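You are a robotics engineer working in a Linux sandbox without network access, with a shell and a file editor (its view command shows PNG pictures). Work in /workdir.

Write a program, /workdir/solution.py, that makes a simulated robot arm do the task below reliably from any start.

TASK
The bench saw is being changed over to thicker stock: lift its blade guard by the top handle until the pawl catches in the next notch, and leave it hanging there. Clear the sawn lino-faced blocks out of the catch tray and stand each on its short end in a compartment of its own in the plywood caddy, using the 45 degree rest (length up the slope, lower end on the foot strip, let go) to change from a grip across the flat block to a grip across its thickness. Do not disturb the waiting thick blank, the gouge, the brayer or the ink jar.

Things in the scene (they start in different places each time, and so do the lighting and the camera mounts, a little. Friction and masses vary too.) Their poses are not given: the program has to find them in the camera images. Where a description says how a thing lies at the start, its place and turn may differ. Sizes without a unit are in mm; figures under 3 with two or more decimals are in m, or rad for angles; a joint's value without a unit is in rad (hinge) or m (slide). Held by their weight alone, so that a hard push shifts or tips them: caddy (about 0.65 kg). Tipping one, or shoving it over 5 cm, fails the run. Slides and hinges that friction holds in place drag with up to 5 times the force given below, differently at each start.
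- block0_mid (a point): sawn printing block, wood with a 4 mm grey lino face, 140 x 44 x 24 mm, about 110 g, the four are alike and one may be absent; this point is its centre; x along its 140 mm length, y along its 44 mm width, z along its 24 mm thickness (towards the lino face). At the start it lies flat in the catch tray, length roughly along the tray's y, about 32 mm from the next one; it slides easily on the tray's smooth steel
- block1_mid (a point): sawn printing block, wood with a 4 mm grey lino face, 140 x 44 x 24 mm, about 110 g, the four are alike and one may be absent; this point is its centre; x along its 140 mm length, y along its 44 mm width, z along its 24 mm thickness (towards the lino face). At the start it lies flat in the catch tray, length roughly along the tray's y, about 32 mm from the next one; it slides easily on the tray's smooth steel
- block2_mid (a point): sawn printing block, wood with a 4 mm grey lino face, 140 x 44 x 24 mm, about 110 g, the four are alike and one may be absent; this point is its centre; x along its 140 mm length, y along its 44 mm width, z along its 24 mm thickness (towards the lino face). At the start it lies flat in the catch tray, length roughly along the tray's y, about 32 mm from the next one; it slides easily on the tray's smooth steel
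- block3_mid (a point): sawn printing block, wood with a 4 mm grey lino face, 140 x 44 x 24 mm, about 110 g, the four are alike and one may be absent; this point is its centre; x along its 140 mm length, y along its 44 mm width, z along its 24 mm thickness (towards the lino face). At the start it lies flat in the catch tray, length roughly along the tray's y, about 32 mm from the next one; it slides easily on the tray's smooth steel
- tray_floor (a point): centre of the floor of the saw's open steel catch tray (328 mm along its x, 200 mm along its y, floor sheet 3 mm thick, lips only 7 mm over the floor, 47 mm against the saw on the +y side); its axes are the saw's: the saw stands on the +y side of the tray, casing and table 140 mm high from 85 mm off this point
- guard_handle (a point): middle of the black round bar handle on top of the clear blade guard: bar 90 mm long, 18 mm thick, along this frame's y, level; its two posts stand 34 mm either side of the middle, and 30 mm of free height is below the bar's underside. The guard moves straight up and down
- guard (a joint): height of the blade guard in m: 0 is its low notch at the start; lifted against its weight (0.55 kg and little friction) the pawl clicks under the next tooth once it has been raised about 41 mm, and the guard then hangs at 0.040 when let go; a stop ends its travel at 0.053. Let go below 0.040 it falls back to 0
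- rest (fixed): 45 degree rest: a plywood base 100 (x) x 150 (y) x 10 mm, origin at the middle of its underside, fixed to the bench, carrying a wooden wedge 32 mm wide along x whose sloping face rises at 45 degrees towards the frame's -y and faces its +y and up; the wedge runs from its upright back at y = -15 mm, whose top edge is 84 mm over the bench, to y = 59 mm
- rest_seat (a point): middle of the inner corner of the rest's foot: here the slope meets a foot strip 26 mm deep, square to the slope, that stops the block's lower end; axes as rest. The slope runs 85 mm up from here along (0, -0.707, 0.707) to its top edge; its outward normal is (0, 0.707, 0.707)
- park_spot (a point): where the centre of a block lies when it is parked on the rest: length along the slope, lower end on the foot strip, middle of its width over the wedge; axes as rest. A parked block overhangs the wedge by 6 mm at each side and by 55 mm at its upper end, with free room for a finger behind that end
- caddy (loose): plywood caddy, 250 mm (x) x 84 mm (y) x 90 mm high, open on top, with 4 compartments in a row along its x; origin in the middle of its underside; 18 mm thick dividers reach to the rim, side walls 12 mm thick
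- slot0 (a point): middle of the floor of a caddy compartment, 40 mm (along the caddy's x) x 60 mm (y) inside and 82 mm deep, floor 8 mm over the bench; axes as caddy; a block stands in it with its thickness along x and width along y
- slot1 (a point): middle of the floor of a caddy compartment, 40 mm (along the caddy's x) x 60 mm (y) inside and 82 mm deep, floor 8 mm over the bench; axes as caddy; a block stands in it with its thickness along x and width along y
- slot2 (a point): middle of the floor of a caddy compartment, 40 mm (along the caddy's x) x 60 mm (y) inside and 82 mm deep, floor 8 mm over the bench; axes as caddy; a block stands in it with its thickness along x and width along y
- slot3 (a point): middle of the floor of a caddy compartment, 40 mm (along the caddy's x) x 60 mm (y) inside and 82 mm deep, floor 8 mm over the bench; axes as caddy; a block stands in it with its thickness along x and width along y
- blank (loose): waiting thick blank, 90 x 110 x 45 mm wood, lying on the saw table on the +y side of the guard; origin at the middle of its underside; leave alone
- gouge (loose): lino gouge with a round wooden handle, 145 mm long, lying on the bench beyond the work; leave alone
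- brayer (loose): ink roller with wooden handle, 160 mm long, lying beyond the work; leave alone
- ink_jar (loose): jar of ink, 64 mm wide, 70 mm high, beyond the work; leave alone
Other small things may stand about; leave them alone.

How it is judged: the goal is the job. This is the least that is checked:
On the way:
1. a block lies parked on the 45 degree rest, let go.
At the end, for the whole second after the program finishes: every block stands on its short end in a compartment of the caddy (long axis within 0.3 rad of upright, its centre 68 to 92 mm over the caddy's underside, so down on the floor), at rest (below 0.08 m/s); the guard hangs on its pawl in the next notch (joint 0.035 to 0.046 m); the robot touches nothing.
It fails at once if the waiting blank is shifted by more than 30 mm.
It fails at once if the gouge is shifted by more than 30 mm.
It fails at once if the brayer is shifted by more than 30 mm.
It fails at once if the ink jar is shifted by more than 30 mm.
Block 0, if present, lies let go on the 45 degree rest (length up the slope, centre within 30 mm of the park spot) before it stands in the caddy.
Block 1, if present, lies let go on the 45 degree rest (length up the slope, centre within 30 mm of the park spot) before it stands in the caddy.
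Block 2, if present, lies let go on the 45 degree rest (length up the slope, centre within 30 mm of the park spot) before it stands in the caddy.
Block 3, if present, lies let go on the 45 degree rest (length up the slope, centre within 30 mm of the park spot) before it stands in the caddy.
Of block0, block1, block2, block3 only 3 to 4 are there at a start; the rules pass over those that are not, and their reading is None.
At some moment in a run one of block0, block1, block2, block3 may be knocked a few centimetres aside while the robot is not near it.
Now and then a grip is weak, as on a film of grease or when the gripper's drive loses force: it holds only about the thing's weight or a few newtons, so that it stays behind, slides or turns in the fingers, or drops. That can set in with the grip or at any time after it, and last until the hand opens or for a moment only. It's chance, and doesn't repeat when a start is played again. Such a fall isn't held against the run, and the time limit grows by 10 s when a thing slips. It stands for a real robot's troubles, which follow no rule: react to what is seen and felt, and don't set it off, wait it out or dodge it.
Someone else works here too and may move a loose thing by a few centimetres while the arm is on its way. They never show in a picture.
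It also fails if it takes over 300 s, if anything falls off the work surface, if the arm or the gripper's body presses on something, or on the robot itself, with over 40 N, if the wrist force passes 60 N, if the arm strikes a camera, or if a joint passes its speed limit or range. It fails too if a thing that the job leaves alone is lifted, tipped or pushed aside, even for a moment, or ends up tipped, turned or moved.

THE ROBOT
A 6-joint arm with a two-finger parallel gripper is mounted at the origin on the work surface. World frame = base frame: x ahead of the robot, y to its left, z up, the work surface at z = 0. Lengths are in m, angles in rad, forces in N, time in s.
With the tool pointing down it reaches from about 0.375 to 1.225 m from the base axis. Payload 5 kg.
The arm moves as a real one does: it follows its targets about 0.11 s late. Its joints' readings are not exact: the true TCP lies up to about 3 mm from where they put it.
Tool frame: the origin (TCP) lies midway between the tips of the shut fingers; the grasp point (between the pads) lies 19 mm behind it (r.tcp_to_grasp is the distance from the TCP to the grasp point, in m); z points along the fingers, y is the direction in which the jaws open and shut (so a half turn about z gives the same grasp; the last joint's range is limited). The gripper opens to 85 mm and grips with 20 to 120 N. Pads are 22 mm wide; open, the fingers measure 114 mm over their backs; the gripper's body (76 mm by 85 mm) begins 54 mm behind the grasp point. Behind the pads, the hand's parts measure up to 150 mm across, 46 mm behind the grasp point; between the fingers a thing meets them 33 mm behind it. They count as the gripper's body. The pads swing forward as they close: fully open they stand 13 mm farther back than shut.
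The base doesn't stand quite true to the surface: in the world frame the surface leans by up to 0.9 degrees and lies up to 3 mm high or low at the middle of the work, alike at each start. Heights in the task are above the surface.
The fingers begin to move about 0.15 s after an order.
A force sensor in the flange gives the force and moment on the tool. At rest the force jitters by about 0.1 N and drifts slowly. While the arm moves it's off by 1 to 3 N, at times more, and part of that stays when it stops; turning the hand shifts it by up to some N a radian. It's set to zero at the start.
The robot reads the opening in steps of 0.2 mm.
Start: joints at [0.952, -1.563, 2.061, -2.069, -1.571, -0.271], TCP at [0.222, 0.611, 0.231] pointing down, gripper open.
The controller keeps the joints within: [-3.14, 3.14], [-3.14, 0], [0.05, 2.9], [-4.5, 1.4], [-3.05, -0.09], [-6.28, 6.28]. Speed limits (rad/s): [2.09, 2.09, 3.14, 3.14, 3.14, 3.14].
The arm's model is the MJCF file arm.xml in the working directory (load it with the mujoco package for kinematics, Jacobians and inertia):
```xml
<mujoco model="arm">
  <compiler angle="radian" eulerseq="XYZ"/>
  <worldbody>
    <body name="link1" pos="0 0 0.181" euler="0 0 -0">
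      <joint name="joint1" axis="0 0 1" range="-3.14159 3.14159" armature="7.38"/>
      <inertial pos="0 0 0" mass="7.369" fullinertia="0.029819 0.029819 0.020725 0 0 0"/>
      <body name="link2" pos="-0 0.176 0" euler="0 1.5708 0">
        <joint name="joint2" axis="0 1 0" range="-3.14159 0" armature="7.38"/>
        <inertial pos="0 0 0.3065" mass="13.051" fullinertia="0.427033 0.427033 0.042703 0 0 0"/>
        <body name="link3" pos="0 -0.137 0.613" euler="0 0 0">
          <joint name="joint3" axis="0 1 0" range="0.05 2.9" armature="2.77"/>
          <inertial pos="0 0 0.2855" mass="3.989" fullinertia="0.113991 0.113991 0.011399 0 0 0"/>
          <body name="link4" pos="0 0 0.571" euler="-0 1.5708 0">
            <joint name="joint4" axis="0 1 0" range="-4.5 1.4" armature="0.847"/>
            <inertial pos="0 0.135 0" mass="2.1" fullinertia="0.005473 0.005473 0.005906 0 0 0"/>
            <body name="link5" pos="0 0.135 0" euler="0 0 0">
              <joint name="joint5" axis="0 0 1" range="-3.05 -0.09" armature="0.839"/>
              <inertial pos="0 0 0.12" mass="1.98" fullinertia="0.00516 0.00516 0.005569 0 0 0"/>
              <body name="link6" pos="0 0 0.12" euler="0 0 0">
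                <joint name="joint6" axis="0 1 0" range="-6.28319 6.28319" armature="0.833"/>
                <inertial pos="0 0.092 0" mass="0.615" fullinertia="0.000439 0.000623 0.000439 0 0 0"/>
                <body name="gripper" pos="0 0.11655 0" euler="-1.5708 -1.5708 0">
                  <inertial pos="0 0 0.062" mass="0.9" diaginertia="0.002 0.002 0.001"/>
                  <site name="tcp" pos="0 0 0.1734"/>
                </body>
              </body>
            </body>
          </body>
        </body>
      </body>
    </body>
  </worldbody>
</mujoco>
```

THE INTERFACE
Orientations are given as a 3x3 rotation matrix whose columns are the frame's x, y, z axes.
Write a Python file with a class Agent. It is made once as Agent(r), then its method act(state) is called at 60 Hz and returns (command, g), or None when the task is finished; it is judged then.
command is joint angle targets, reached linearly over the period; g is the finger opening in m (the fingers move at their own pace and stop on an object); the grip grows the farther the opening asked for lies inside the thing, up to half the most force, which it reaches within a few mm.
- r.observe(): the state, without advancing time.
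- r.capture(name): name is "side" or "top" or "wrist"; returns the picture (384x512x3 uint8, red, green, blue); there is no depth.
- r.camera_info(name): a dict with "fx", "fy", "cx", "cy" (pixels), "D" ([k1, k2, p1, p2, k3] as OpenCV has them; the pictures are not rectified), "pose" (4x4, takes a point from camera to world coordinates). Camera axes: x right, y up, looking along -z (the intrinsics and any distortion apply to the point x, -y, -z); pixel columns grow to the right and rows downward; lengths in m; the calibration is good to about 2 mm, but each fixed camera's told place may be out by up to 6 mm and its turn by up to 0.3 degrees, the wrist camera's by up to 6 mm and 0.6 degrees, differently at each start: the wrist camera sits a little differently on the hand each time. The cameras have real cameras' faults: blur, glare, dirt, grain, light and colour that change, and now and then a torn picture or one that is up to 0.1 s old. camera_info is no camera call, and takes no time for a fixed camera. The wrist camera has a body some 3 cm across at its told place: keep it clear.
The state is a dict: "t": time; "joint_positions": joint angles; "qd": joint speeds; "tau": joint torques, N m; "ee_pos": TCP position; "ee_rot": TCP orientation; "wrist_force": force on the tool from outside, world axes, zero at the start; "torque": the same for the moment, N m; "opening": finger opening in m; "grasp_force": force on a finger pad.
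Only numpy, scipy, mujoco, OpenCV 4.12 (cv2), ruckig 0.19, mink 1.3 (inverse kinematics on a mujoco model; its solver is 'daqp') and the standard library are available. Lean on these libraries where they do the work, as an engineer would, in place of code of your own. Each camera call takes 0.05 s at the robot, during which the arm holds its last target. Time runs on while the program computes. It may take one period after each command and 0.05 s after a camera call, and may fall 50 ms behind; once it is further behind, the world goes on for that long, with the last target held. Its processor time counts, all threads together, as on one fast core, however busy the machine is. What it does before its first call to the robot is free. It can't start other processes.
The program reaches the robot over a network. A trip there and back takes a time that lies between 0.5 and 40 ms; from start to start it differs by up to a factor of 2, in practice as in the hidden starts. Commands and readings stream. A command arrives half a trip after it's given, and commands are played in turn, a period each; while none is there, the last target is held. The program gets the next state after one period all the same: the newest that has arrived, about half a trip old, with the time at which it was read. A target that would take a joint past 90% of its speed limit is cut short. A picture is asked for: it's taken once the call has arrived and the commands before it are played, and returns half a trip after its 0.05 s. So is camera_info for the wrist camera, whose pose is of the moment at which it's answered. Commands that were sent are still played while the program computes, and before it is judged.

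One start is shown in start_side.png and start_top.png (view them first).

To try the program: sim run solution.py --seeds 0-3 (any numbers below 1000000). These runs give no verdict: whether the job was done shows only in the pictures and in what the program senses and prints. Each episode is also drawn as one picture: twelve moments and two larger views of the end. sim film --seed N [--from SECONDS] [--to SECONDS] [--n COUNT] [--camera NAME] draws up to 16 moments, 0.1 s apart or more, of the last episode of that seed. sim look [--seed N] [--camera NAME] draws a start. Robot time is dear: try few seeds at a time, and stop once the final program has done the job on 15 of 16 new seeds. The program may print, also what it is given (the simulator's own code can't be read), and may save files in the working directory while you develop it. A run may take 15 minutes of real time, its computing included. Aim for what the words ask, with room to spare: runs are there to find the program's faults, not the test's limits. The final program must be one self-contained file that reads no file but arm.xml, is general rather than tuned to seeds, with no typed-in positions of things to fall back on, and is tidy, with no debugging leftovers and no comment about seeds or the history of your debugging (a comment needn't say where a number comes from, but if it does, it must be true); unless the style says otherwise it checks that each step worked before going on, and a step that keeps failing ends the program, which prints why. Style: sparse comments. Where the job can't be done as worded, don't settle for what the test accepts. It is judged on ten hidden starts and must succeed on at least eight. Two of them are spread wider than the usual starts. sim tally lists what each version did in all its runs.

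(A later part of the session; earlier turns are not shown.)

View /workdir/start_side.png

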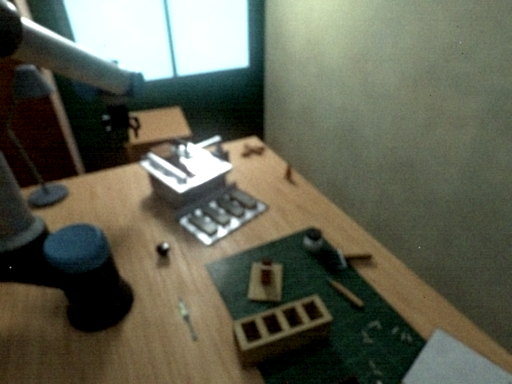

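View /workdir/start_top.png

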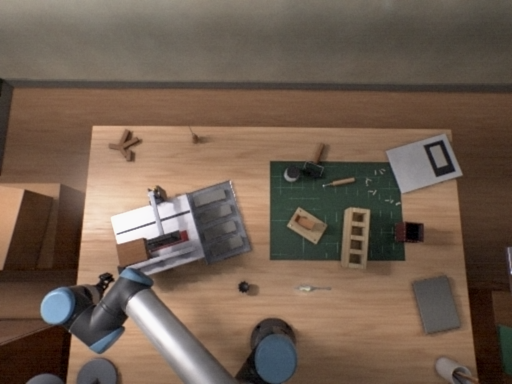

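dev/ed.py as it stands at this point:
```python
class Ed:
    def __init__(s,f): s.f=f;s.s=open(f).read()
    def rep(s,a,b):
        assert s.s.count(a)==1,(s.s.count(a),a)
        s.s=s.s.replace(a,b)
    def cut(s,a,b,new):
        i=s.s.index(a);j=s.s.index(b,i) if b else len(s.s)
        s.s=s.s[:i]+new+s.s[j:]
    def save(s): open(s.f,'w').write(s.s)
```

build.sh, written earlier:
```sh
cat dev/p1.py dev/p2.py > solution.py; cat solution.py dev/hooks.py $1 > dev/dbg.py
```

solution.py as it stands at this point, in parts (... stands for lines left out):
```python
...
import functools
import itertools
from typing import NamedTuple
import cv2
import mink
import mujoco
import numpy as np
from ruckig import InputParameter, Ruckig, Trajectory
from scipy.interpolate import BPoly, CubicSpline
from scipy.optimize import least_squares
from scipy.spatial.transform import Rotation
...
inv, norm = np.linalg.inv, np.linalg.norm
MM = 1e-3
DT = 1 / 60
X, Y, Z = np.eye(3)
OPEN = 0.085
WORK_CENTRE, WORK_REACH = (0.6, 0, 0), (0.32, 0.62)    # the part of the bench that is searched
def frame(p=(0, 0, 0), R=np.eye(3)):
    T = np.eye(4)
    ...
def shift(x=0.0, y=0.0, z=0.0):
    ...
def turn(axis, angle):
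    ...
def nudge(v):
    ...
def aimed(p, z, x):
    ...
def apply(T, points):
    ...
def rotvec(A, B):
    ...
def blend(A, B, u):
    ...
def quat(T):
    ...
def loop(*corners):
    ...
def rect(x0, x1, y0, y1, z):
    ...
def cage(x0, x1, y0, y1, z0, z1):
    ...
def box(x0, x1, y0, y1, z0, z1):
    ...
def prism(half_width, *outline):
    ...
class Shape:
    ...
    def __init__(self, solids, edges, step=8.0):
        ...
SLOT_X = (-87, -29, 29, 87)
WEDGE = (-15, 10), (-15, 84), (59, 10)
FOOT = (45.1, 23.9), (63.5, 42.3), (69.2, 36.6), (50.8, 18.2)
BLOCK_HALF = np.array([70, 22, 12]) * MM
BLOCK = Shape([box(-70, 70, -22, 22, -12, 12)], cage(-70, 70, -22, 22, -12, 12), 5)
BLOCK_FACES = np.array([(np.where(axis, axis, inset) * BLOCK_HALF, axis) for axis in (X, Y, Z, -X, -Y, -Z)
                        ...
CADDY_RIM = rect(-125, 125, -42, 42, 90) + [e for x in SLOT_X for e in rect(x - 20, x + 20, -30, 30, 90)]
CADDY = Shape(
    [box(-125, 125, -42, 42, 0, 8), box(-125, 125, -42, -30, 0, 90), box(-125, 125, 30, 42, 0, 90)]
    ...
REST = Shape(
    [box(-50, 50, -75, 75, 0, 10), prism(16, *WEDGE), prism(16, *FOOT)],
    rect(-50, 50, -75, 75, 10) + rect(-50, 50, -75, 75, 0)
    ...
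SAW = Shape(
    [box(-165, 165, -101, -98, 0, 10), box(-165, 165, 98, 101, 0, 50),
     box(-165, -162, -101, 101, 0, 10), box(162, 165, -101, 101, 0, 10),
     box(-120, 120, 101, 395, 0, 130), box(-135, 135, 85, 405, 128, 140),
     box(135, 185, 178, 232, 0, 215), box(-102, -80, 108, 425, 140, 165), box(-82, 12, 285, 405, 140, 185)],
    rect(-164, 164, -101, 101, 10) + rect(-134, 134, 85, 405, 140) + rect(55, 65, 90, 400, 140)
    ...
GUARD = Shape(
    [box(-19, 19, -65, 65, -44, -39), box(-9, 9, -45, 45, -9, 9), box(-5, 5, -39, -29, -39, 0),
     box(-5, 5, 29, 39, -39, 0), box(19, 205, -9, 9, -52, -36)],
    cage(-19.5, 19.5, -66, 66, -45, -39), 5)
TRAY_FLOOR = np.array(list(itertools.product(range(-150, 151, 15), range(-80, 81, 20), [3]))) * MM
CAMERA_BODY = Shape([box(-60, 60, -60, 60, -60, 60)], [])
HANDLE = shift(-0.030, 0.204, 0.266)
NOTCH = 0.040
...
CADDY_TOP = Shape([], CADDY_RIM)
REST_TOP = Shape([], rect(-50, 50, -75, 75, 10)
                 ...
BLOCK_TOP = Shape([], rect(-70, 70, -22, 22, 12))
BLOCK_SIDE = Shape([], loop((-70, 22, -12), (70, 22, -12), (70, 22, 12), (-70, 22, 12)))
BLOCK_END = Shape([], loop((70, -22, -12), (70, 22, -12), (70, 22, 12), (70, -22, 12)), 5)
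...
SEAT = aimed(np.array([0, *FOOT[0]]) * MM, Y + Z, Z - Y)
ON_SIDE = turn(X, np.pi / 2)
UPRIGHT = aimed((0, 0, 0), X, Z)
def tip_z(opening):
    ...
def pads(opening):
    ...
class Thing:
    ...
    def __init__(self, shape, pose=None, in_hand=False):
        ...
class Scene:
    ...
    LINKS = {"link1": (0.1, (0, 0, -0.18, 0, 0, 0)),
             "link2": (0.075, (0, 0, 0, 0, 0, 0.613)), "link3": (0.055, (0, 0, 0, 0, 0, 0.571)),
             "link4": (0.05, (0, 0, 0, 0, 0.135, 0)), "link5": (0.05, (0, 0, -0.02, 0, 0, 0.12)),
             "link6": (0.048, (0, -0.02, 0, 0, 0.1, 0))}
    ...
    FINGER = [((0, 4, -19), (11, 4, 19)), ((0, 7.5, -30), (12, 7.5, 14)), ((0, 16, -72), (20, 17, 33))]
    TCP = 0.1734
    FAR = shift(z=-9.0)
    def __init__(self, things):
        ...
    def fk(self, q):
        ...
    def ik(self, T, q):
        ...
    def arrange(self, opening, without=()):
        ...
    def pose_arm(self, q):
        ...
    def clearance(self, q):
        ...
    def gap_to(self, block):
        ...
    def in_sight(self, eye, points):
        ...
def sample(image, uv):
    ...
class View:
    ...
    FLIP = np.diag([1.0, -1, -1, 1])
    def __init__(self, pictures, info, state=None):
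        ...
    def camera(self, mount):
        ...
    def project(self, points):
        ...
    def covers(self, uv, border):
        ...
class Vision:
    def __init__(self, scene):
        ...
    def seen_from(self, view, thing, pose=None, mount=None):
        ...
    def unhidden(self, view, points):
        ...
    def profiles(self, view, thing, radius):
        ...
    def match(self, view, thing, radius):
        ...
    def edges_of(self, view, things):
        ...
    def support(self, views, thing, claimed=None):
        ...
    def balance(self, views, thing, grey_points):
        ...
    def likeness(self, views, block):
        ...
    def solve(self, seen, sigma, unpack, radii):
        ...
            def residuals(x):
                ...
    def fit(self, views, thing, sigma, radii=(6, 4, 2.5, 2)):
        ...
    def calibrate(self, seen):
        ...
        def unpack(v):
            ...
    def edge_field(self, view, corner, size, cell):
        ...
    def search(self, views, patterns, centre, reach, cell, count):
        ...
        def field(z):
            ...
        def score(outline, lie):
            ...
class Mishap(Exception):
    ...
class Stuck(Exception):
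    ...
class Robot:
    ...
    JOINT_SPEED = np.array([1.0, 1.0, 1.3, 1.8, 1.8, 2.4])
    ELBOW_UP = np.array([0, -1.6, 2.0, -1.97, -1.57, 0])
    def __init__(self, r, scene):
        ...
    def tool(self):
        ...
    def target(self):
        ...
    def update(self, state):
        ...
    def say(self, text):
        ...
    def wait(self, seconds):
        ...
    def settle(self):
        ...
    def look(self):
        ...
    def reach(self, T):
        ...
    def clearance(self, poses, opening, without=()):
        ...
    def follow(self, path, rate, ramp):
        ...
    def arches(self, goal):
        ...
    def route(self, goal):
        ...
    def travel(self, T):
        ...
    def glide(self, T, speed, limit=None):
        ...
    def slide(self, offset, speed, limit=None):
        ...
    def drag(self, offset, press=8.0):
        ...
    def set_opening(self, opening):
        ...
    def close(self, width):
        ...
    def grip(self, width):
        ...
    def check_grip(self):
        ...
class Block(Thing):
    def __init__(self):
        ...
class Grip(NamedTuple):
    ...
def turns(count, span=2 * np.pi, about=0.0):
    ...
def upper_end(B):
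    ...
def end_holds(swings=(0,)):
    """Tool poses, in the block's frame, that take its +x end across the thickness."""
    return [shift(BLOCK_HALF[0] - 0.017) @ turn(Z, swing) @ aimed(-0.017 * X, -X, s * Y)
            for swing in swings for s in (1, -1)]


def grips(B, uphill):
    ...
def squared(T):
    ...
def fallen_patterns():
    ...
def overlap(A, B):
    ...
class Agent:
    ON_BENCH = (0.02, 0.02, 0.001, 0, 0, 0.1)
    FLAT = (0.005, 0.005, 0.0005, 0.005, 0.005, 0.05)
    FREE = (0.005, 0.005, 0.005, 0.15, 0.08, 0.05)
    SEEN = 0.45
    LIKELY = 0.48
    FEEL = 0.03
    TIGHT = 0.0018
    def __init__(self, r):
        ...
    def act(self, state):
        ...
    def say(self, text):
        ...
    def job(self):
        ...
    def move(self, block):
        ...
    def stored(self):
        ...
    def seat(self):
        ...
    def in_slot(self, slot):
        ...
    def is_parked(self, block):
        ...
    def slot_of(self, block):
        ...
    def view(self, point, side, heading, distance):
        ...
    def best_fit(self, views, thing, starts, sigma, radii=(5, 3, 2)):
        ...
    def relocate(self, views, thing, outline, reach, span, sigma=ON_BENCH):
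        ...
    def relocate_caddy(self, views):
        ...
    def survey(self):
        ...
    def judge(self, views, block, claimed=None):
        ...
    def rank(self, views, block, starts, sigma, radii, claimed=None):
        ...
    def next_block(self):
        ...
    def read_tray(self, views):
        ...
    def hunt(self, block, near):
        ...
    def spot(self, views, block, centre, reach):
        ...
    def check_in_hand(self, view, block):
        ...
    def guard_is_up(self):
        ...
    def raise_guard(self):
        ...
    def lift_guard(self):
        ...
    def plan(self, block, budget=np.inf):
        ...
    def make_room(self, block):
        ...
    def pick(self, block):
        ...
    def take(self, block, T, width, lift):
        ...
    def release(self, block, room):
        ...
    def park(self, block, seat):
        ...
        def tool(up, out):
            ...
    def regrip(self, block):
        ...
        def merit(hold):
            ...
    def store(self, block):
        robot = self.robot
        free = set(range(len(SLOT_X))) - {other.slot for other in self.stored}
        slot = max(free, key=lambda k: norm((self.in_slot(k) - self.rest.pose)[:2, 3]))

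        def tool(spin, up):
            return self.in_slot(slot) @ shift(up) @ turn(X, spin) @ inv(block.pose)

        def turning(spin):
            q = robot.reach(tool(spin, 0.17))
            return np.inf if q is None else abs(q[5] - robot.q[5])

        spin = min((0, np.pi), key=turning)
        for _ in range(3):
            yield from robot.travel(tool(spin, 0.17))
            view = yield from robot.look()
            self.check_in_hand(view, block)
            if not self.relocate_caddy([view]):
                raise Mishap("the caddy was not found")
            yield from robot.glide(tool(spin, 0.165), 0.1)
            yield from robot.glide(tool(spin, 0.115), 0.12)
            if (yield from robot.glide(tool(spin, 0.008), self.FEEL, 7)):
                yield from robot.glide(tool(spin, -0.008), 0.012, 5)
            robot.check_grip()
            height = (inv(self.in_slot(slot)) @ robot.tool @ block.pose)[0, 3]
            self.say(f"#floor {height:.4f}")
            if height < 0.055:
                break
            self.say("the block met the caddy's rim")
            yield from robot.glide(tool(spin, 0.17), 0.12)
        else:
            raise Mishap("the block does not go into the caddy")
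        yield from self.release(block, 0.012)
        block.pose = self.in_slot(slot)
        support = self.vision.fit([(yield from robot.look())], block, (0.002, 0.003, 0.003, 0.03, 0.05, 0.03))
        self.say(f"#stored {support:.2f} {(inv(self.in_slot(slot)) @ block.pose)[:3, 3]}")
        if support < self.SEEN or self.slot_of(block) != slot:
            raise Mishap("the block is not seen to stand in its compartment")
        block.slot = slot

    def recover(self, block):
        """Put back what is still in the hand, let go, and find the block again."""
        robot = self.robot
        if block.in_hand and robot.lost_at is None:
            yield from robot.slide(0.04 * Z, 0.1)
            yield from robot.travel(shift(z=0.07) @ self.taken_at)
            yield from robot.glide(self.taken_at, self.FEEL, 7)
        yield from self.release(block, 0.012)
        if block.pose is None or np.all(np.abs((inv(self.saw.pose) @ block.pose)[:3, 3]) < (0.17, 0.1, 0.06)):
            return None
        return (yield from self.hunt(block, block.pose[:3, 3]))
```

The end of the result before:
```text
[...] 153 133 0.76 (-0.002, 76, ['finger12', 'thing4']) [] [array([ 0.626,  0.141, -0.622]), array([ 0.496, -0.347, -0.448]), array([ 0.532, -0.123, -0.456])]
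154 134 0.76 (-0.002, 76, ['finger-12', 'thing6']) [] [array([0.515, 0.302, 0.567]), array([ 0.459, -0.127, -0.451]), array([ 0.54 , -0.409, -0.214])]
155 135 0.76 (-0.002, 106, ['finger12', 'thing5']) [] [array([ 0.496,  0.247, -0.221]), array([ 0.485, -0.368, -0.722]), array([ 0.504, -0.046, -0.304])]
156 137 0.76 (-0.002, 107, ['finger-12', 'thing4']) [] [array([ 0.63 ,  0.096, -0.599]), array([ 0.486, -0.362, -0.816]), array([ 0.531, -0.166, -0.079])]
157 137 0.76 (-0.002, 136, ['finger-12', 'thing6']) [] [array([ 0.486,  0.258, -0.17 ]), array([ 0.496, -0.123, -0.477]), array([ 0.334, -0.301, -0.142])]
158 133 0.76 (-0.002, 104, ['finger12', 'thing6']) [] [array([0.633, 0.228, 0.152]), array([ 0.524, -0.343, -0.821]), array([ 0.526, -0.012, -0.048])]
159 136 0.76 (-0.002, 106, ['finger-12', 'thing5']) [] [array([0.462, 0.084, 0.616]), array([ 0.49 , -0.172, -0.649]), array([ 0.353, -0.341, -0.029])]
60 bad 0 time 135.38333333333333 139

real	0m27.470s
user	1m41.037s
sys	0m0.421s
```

```bash
cd /workdir; python3 - <<'E'
import sys;sys.path.insert(0,'dev')
from ed import Ed
e=Ed('dev/p2.py')
e.rep("shift(BLOCK_HALF[0] - 0.017) @ turn(Z, swing) @ aimed(-0.017 * X","shift(BLOCK_HALF[0] - 0.016) @ turn(Z, swing) @ aimed(-0.016 * X")
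e.rep("        yield from self.release(block, 0.012)\n        block.pose = self.in_slot","        yield from self.release(block, 0.01)\n        block.pose = self.in_slot")
e.save()
E
cat > dev/squeeze.py <<'E'
_B = Agent
class Agent(_B):
    """Dev only: pushes the blocks together, and misplaces the caddy once."""
    _bad = 1
    def act(self, st):
        if st['t'] > 125:
            pickle.dump(np.array(_LOG['trace']), _F); _F.flush(); return None
        return _B.act(self, st)
    def relocate_caddy(self, views):
        ok = _B.relocate_caddy(self, views)
        if self._bad and any(b.in_hand for b in self.blocks):
            self._bad = 0; self.caddy.pose = self.caddy.pose @ shift(0.022)
        return ok
    def raise_guard(self):
        yield from self.next_block()
        robot = self.robot; S = self.saw.pose
        bs = sorted([b for b in self.blocks if b.pose is not None], key=lambda b: (inv(S) @ b.pose)[0, 3])
        x = (inv(S) @ bs[0].pose)[0, 3]
        for b in bs[1:]:
            x += 0.044
            T = aimed(np.r_[b.pose[:2, 3], b.pose[2, 3] + 0.02], -Z, -S[:3, 1]); robot.g = 0
            yield from robot.travel(shift(z=0.04) @ T); yield from robot.glide(T, 0.05, 8)
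            yield from robot.slide(-0.02 * Z, 0.012, 5)
            yield from robot.drag(S[:3, 0] * (x - (inv(S) @ b.pose)[0, 3]))
            yield from robot.slide(0.05 * Z, 0.12)
E
sh dev/build.sh dev/squeeze.py; cp dev/dbg.py dev/dbgA.py; sed -i 's/TMAX = 170/TMAX = 150/' dev/drop.py; sh dev/build.sh dev/drop.py
F='cand 0.[0-2]\|#regrip\|#in hand 0.[6-9]'
(sim run dev/dbgA.py --seeds 10-11 > A.log 2>&1 &  sim run dev/dbg.py --seeds 12-13 > B.log 2>&1; wait); cat A.log B.log | cut -c1-200 | grep -v "$F"
```

```text
seed 10: ran (92.27 s, 13.82 s of it while the program computed)
  peaks (forces smoothed over 0.04 s; joint_speed as a share of its limit): {'wrist_N': 38.74, 'joint_speed': 0.76}; upsets: ['block1 knocked at 33.7 s']
  printed:
    data/r_222431_4ad8.pkl
      4.8 s  [2] #saw 0.94
     10.6 s  [5] #rest 0.92
     12.2 s  [6] #caddy 0.84
     12.2 s  [6] #calib [ 0.0031 -0.0021 -0.0026] [0.0029 0.005  0.0024] [0.93, 0.86, 0.84]
     16.2 s  [8] #cand 0.84 [-0.1168  0.0051  0.0151] [-0.0005  0.0005  1.5662]
     16.2 s  [8] #cand 0.82 [0.0386 0.0075 0.0151] [-0.0002  0.0004  1.5376]
     16.2 s  [8] #cand 0.80 [-0.0361  0.0077  0.0151] [-0.0003  0.0003  1.5798]
     16.2 s  [8] #cand 0.75 [ 0.1148 -0.006   0.0149] [-0.0003  0.0004  1.5372]
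     46.7 s  [10] #cand 0.51 [ 0.0182 -0.0053  0.015 ] [-0.0003  0.0004  1.5406]
     46.7 s  [10] #cand 0.42 [-0.1169  0.005   0.015 ] [-0.0006  0.0002  1.5654]
     46.7 s  [10] #cand 0.42 [-0.0672  0.009   0.015 ] [0.     0.0006 1.5252]
     50.7 s  [12] #cand 0.50 [ 0.0182 -0.0053  0.015 ] [-0.0003  0.0004  1.5407]
     50.7 s  [12] #cand 0.43 [-0.1169  0.005   0.015 ] [-0.0006  0.0003  1.5664]
     50.7 s  [12] #cand 0.42 [-0.0672  0.009   0.015 ] [0.0001 0.0006 1.5253]
     55.5 s  [15] #spot 0.35 [0.3775 0.2292 0.0352] [0.   0.06 1.  ] None
     62.3 s  [18] #spot 0.22 [0.3288 0.2068 0.0246] [ 0.09  1.   -0.05] None
     69.5 s  [21] #spot 0.30 [0.5498 0.0364 0.0122] [0.03 0.13 0.99] None
     76.5 s  [24] #spot 0.25 [0.3457 0.2641 0.0264] [-0.01  1.   -0.01] None
     82.6 s  [27] #spot 0.30 [0.4643 0.1567 0.0442] [-0.02  0.03  1.  ] None
     89.6 s  [30] #spot 0.20 [0.3262 0.2064 0.0216] [0.   0.99 0.15] None
     89.6 s  [30] giving up: a block went astray and was not found
    bench [ 0.0012 -0.0002  1.     -0.0025] z@.6 -0.0017685636464943926
seed 11: ran (126.32 s, 11.62 s of it while the program computed)
  peaks (forces smoothed over 0.04 s; joint_speed as a share of its limit): {'wrist_N': 27.57, 'joint_speed': 0.76}; upsets: ['block2 knocked at 42.1 s']
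  printed:
    data/r_222431_6f5c.pkl
      4.8 s  [2] #saw 0.92
     10.6 s  [5] #rest 0.85
     12.0 s  [6] #caddy 0.82
     12.0 s  [6] #calib [-0.0007 -0.003  -0.002 ] [ 0.0053 -0.0077 -0.002 ] [0.92, 0.83, 0.82]
     15.8 s  [8] #cand 0.81 [-0.1118 -0.0072  0.015 ] [-0.0008  0.0002  1.6202]
     15.8 s  [8] #cand 0.80 [0.1133 0.0079 0.015 ] [-0.0002 -0.0002  1.6205]
     15.8 s  [8] #cand 0.75 [ 0.0359 -0.0058  0.015 ] [-0.0003  0.0003  1.593 ]
     15.8 s  [8] #cand 0.66 [-0.0376 -0.0012  0.0151] [-0.0003  0.0003  1.5938]
     44.5 s  [10] #cand 0.52 [-0.0644 -0.0009  0.0151] [-0.0004  0.0004  1.6085]
     44.5 s  [10] #cand 0.45 [-0.0122  0.0024  0.0151] [-0.0002  0.0004  1.6184]
     44.5 s  [10] #cand 0.42 [-0.1119 -0.0072  0.015 ] [-0.0008 -0.0001  1.6185]
     44.5 s  [10] #cand 0.40 [0.0298 0.0091 0.015 ] [-0.0004 -0.      1.6145]
     44.5 s  [10] #pick gap -0.0070 cost 0.55
     54.0 s  [10] recovering: there was no room for the fingers
     58.0 s  [12] #cand 0.75 [-0.1217 -0.0073  0.0151] [-0.0004 -0.0001  1.6299]
     58.0 s  [12] #cand 0.58 [-0.065  -0.0008  0.0151] [-0.0001  0.0002  1.5992]
     58.0 s  [12] #cand 0.45 [-0.0123  0.0027  0.0151] [-0.0003  0.0005  1.6189]
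     58.0 s  [12] #cand 0.39 [0.0298 0.0092 0.015 ] [-0.0004  0.      1.6149]
     58.0 s  [12] #pick gap 0.0020 cost 1.30
     60.7 s  [13] #hover 0.90 [-0.0006 -0.0001 -0.    ] [-0.0002  0.0002 -0.0106]
     63.6 s  [13] recovering: the fingers met something on their way to the block
     67.5 s  [15] #cand 0.83 [-0.1218 -0.0074  0.0151] [-0.0004 -0.0001  1.6305]
     67.5 s  [15] #cand 0.44 [-0.0623 -0.0004  0.0151] [-0.0004  0.0001  1.6092]
     67.5 s  [15] #cand 0.42 [-0.0119  0.0024  0.0151] [-0.0003  0.0002  1.6134]
     67.5 s  [15] #cand 0.40 [0.0298 0.0094 0.015 ] [-0.0005  0.0001  1.615 ]
     67.5 s  [15] #pick gap 0.0028 cost 2.05
     70.2 s  [16] #hover 0.87 [-0.0035  0.0002 -0.    ] [ 0.0001 -0.0003 -0.0151]
     74.0 s  the grip is weak, taking hold again
     81.6 s  [17] #seated False False [0.0021 0.0001 0.0004]
     85.2 s  [19] #parked 0.83 [0.0011 0.0007 0.0011] [ 0.0025  0.0039 -0.0076]
     92.1 s  [20] #caddy 0.77 [-0.     -0.0007 -0.0002] [ 0.     -0.     -0.0035]
     95.7 s  [20] #floor 0.0850
     95.7 s  [20] the block met the caddy's rim
     97.6 s  [21] #caddy 0.75 [-0.0219  0.0003 -0.0001] [ 0.    -0.     0.001]
    104.8 s  [21] #floor 0.0015
    105.9 s  [22] #stored 0.69 [ 0.     -0.0013 -0.0003]
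    105.9 s  [22] a block stands in compartment 0
    110.0 s  [24] #cand 0.40 [-0.0586 -0.0001  0.015 ] [-0.0002  0.0002  1.6225]
    110.0 s  [24] #cand 0.39 [0.0297 0.0094 0.015 ] [-0.0004  0.      1.6146]
    110.0 s  [24] #cand 0.37 [-0.0118  0.0027  0.0151] [-0.0002  0.0003  1.6125]
    110.0 s  [24] #pick gap -0.0077 cost 0.55
    119.6 s  [24] recovering: there was no room for the fingers
    123.6 s  [26] #cand 0.71 [-0.0755 -0.0007  0.015 ] [-0.0002  0.0004  1.6236]
    123.6 s  [26] #cand 0.44 [-0.0122  0.0029  0.0151] [-0.0003  0.0003  1.6148]
    123.6 s  [26] #cand 0.42 [0.0298 0.0091 0.015 ] [-0.0004 -0.      1.6146]
    123.6 s  [26] #pick gap 0.0034 cost 1.25
seed 10 drawn, picture: /workdir/pics/film_20_10.png
seed 11 drawn, picture: /workdir/pics/film_20_11.png
2 run
seed 12: ran (151.32 s, 16.99 s of it while the program computed)
  peaks (forces smoothed over 0.04 s; joint_speed as a share of its limit): {'wrist_N': 24.78, 'joint_speed': 0.76}; upsets: ['block1 knocked at 16.7 s']
  printed:
    data/r_222431_f0c2.pkl
      4.8 s  [2] #saw 0.92
     10.6 s  [5] #rest 0.87
     12.2 s  [6] #caddy 0.90
     12.2 s  [6] #calib [-0.0003  0.0016  0.005 ] [0.0044 0.0051 0.0004] [0.93, 0.87, 0.9]
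     15.9 s  [8] #cand 0.85 [ 0.1171 -0.0038  0.015 ] [ 0.      0.0001 -1.5498]
     15.9 s  [8] #cand 0.82 [ 0.0368 -0.0009  0.0151] [-0.0005 -0.0003 -1.5701]
     15.9 s  [8] #cand 0.81 [-0.1154  0.0043  0.015 ] [-0.0001 -0.     -1.5223]
     15.9 s  [8] #cand 0.77 [-0.0353 -0.0091  0.015 ] [-0.0005  0.0002 -1.6166]
     15.9 s  [8] #pick gap 0.0067 cost 0.00
     17.8 s  [9] #hover 0.82 [ 0.0005 -0.0003 -0.0001] [-0.0001 -0.0004 -0.0019]
       FORCED DROP 22.5 [0.6681 0.1372 0.0566]
     24.4 s  [10] recovering: it slipped out of the fingers
     30.1 s  [13] #spot 0.72 [0.6565 0.1322 0.0151] [0.03 0.01 1.  ] None
     30.1 s  [13] #pick gap 0.0056 cost 2.05
     33.5 s  [14] #hover 0.84 [-0.0005 -0.0004 -0.    ] [-0.     -0.0001 -0.0008]
     36.2 s  [14] recovering: the fingers met something on their way to the block
     40.4 s  [16] #cand 0.81 [-0.1153  0.0043  0.015 ] [-0.0002  0.     -1.5225]
     40.4 s  [16] #cand 0.70 [ 0.1047 -0.0038  0.015 ] [-0.0005  0.0002 -1.5847]
     40.4 s  [16] #cand 0.66 [ 0.0011 -0.0075  0.0149] [-0.0002  0.0001 -1.5979]
     40.4 s  [16] #cand 0.45 [0.0493 0.0002 0.015 ] [-0.0006  0.0002 -1.5649]
     40.4 s  [16] #pick gap 0.0080 cost 0.00
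     42.6 s  [17] #hover 0.86 [ 0.0008 -0.001  -0.    ] [-0.     -0.0002  0.0051]
     53.3 s  [18] #seated False False [ 0.0011 -0.     -0.0004]
     56.5 s  [20] #parked 0.84 [0.0001 0.0008 0.0008] [0.0026 0.0049 0.0047]
     63.6 s  [21] #caddy 0.87 [-0.0001 -0.0003 -0.    ] [-0.      0.     -0.0002]
     70.6 s  [21] #floor 0.0005
     71.7 s  [22] #stored 0.69 [-0.0003  0.     -0.0004]
     71.7 s  [22] a block stands in compartment 0
     75.1 s  [24] #cand 0.72 [ 0.1047 -0.0038  0.015 ] [-0.0005  0.0002 -1.5841]
     75.1 s  [24] #cand 0.67 [ 0.0011 -0.0075  0.0149] [-0.0001  0.0001 -1.5984]
     75.1 s  [24] #cand 0.47 [0.0493 0.0002 0.015 ] [-0.0006  0.0002 -1.5647]
     75.1 s  [24] #pick gap 0.0006 cost 1.30
     84.7 s  [24] recovering: there was no room for the fingers
     88.9 s  [26] #cand 0.83 [ 0.1249 -0.0044  0.0151] [ 0.0001 -0.0003 -1.5861]
     88.9 s  [26] #cand 0.67 [ 0.0011 -0.0076  0.0149] [-0.0002  0.0001 -1.5985]
     88.9 s  [26] #cand 0.45 [0.0493 0.0001 0.015 ] [-0.0007 -0.0001 -1.567 ]
     88.9 s  [26] #pick gap 0.0054 cost 0.75
     91.0 s  [27] #hover 0.78 [-0.0007 -0.0002 -0.    ] [-0.0001 -0.0002 -0.0009]
    102.1 s  [28] #seated False False [0.0011 0.     0.0003]
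    105.3 s  [30] #parked 0.86 [0.0002 0.0009 0.0009] [ 0.001   0.0044 -0.0002]
       FORCED DROP 111.7 [ 0.5864 -0.1878  0.2839]
    112.3 s  [31] recovering: it slipped out of the fingers
    118.0 s  [34] #caddy 0.81 [-0.      0.0002  0.0006] [0.     0.     0.0005]
    118.0 s  [34] #spot 0.53 [ 0.5995 -0.1531  0.0762] [1.   0.03 0.04] 1
    124.8 s  [37] #caddy 0.78 [ 0.0003 -0.0002 -0.0002] [ 0.     -0.     -0.0007]
    124.8 s  [37] #spot 0.51 [ 0.5976 -0.1543  0.0764] [ 1.   -0.    0.01] 1
    124.8 s  [37] a block stands in compartment 1
    130.1 s  [39] #cand 0.67 [ 0.0011 -0.0075  0.0149] [-0.0002  0.0001 -1.598 ]
    130.1 s  [39] #cand 0.48 [0.049  0.0002 0.0149] [-0.0005 -0.     -1.5686]
    130.1 s  [39] #pick gap -0.0057 cost 2.15
    139.3 s  [39] recovering: there was no room for the fingers
    143.2 s  [41] #cand 0.85 [0.0491 0.0002 0.015 ] [-0.0004 -0.0001 -1.5695]
    143.2 s  [41] #cand 0.79 [-0.0165 -0.007   0.015 ] [-0.0003  0.0001 -1.5934]
    143.2 s  [41] #pick gap 0.0044 cost 1.25
    145.4 s  [42] #hover 0.78 [0.0016 0.0005 0.    ] [0.0001 0.0001 0.006 ]
seed 13: ran (151.32 s, 16.19 s of it while the program computed)
  peaks (forces smoothed over 0.04 s; joint_speed as a share of its limit): {'wrist_N': 21.26, 'joint_speed': 0.76}; upsets: ['caddy was moved 32 mm at 6.2 s', 'block0 knocked at 53.3 s']
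  printed:
    data/r_222431_697e.pkl
      tear? 2 3.219
      5.0 s  [2] #saw 0.91
     11.8 s  [5] #rest 0.86
     13.4 s  [6] #caddy 0.93
     13.4 s  [6] #calib [-0.0023 -0.0009  0.0039] [-0.0023 -0.0049  0.0001] [0.93, 0.84, 0.93]
     17.2 s  [8] #cand 0.82 [0.1116 0.0075 0.015 ] [0.0001 0.0005 1.5395]
     17.2 s  [8] #cand 0.79 [-0.1116  0.0035  0.015 ] [-0.0003  0.0001  1.6204]
     17.2 s  [8] #cand 0.75 [-0.0355 -0.0034  0.015 ] [-0.0006  0.0004  1.5196]
     17.2 s  [8] #pick gap 0.0080 cost 0.00
     19.1 s  [9] #hover 0.91 [ 0.0008  0.0006 -0.0001] [0.     0.0004 0.0032]
     29.8 s  [10] #seated False False [ 0.0012 -0.      0.001 ]
     33.0 s  [12] #parked 0.85 [0.0009 0.0001 0.0007] [ 0.0017  0.0096 -0.0087]
       FORCED DROP 38.0 [ 0.4717 -0.3967  0.1532]
     39.8 s  [13] recovering: it slipped out of the fingers
     45.3 s  [16] #caddy 0.92 [-0.0014  0.0004  0.0005] [-0.      0.      0.0012]
     45.3 s  [16] #spot 0.66 [ 0.5794 -0.435   0.0117] [ 0.   -0.01  1.  ] None
     45.3 s  [16] #pick gap 0.0080 cost 0.00
     49.1 s  [17] #hover 0.92 [-0.001  0.    -0.   ] [-0.     -0.     -0.0025]
     59.7 s  [18] #seated False False [ 0.0005 -0.0001  0.0008]
     62.9 s  [20] #parked 0.78 [ 0.0001 -0.0004  0.001 ] [ 0.0039  0.009  -0.0036]
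       FORCED DROP 68.3 [ 0.4924 -0.3721  0.2251]
     69.7 s  [21] recovering: it slipped out of the fingers
     75.2 s  [24] #caddy 0.91 [-0.     -0.0019  0.0001] [-0.     -0.      0.0115]
     75.2 s  [24] #spot 0.58 [ 0.6006 -0.3243  0.0219] [ 0.01  1.   -0.04] None
     82.5 s  [27] #caddy 0.90 [ 0.     -0.0003  0.    ] [ 0.     -0.      0.0002]
     82.5 s  [27] #spot 0.54 [ 0.6012 -0.3247  0.0214] [ 0.03  1.   -0.01] None
     82.5 s  [27] #pick gap 0.0077 cost 0.00
     86.4 s  [28] #hover 0.87 [ 0.0004 -0.0011 -0.0002] [-0.0006  0.0015 -0.0219]
     97.3 s  [29] #seated False False [ 0.0007 -0.0001 -0.0011]
    101.0 s  [31] #parked 0.79 [ 0.      0.0007 -0.0005] [0.0086 0.0053 0.001 ]
    105.0 s  the grip is weak, taking hold again
       FORCED DROP 108.1 [ 0.5656 -0.261   0.2766]
    108.9 s  [32] recovering: it slipped out of the fingers
    115.4 s  [35] #caddy 0.84 [ 0.0002 -0.0006  0.0001] [ 0.      0.     -0.0002]
    115.4 s  [35] #spot 0.51 [ 0.5931 -0.2057  0.0761] [ 1.    0.01 -0.06] 0
    121.8 s  [38] #caddy 0.83 [ 0.0004 -0.0003 -0.0004] [-0.      0.     -0.0001]
    121.8 s  [38] #spot 0.63 [ 0.5925 -0.2062  0.0764] [1. 0. 0.] 0
    121.8 s  [38] a block stands in compartment 0
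    127.5 s  [40] #cand 0.75 [-0.0355 -0.0035  0.015 ] [-0.0006  0.0004  1.5169]
    127.5 s  [40] #cand 0.74 [-0.1313  0.0224  0.015 ] [-0.0002  0.0003  1.459 ]
    127.5 s  [40] #pick gap 0.0080 cost 0.00
    129.5 s  [41] #hover 0.88 [ 0.0001  0.0005 -0.0001] [0.     0.0004 0.0088]
    141.2 s  [42] #seated False False [ 0.001  -0.0001  0.0002]
    144.4 s  [44] #parked 0.86 [0.001  0.0001 0.0007] [-0.0008  0.0118 -0.0081]
seed 12 drawn, picture: /workdir/pics/film_22_12.png
seed 13 drawn, picture: /workdir/pics/film_22_13.png
2 run
```

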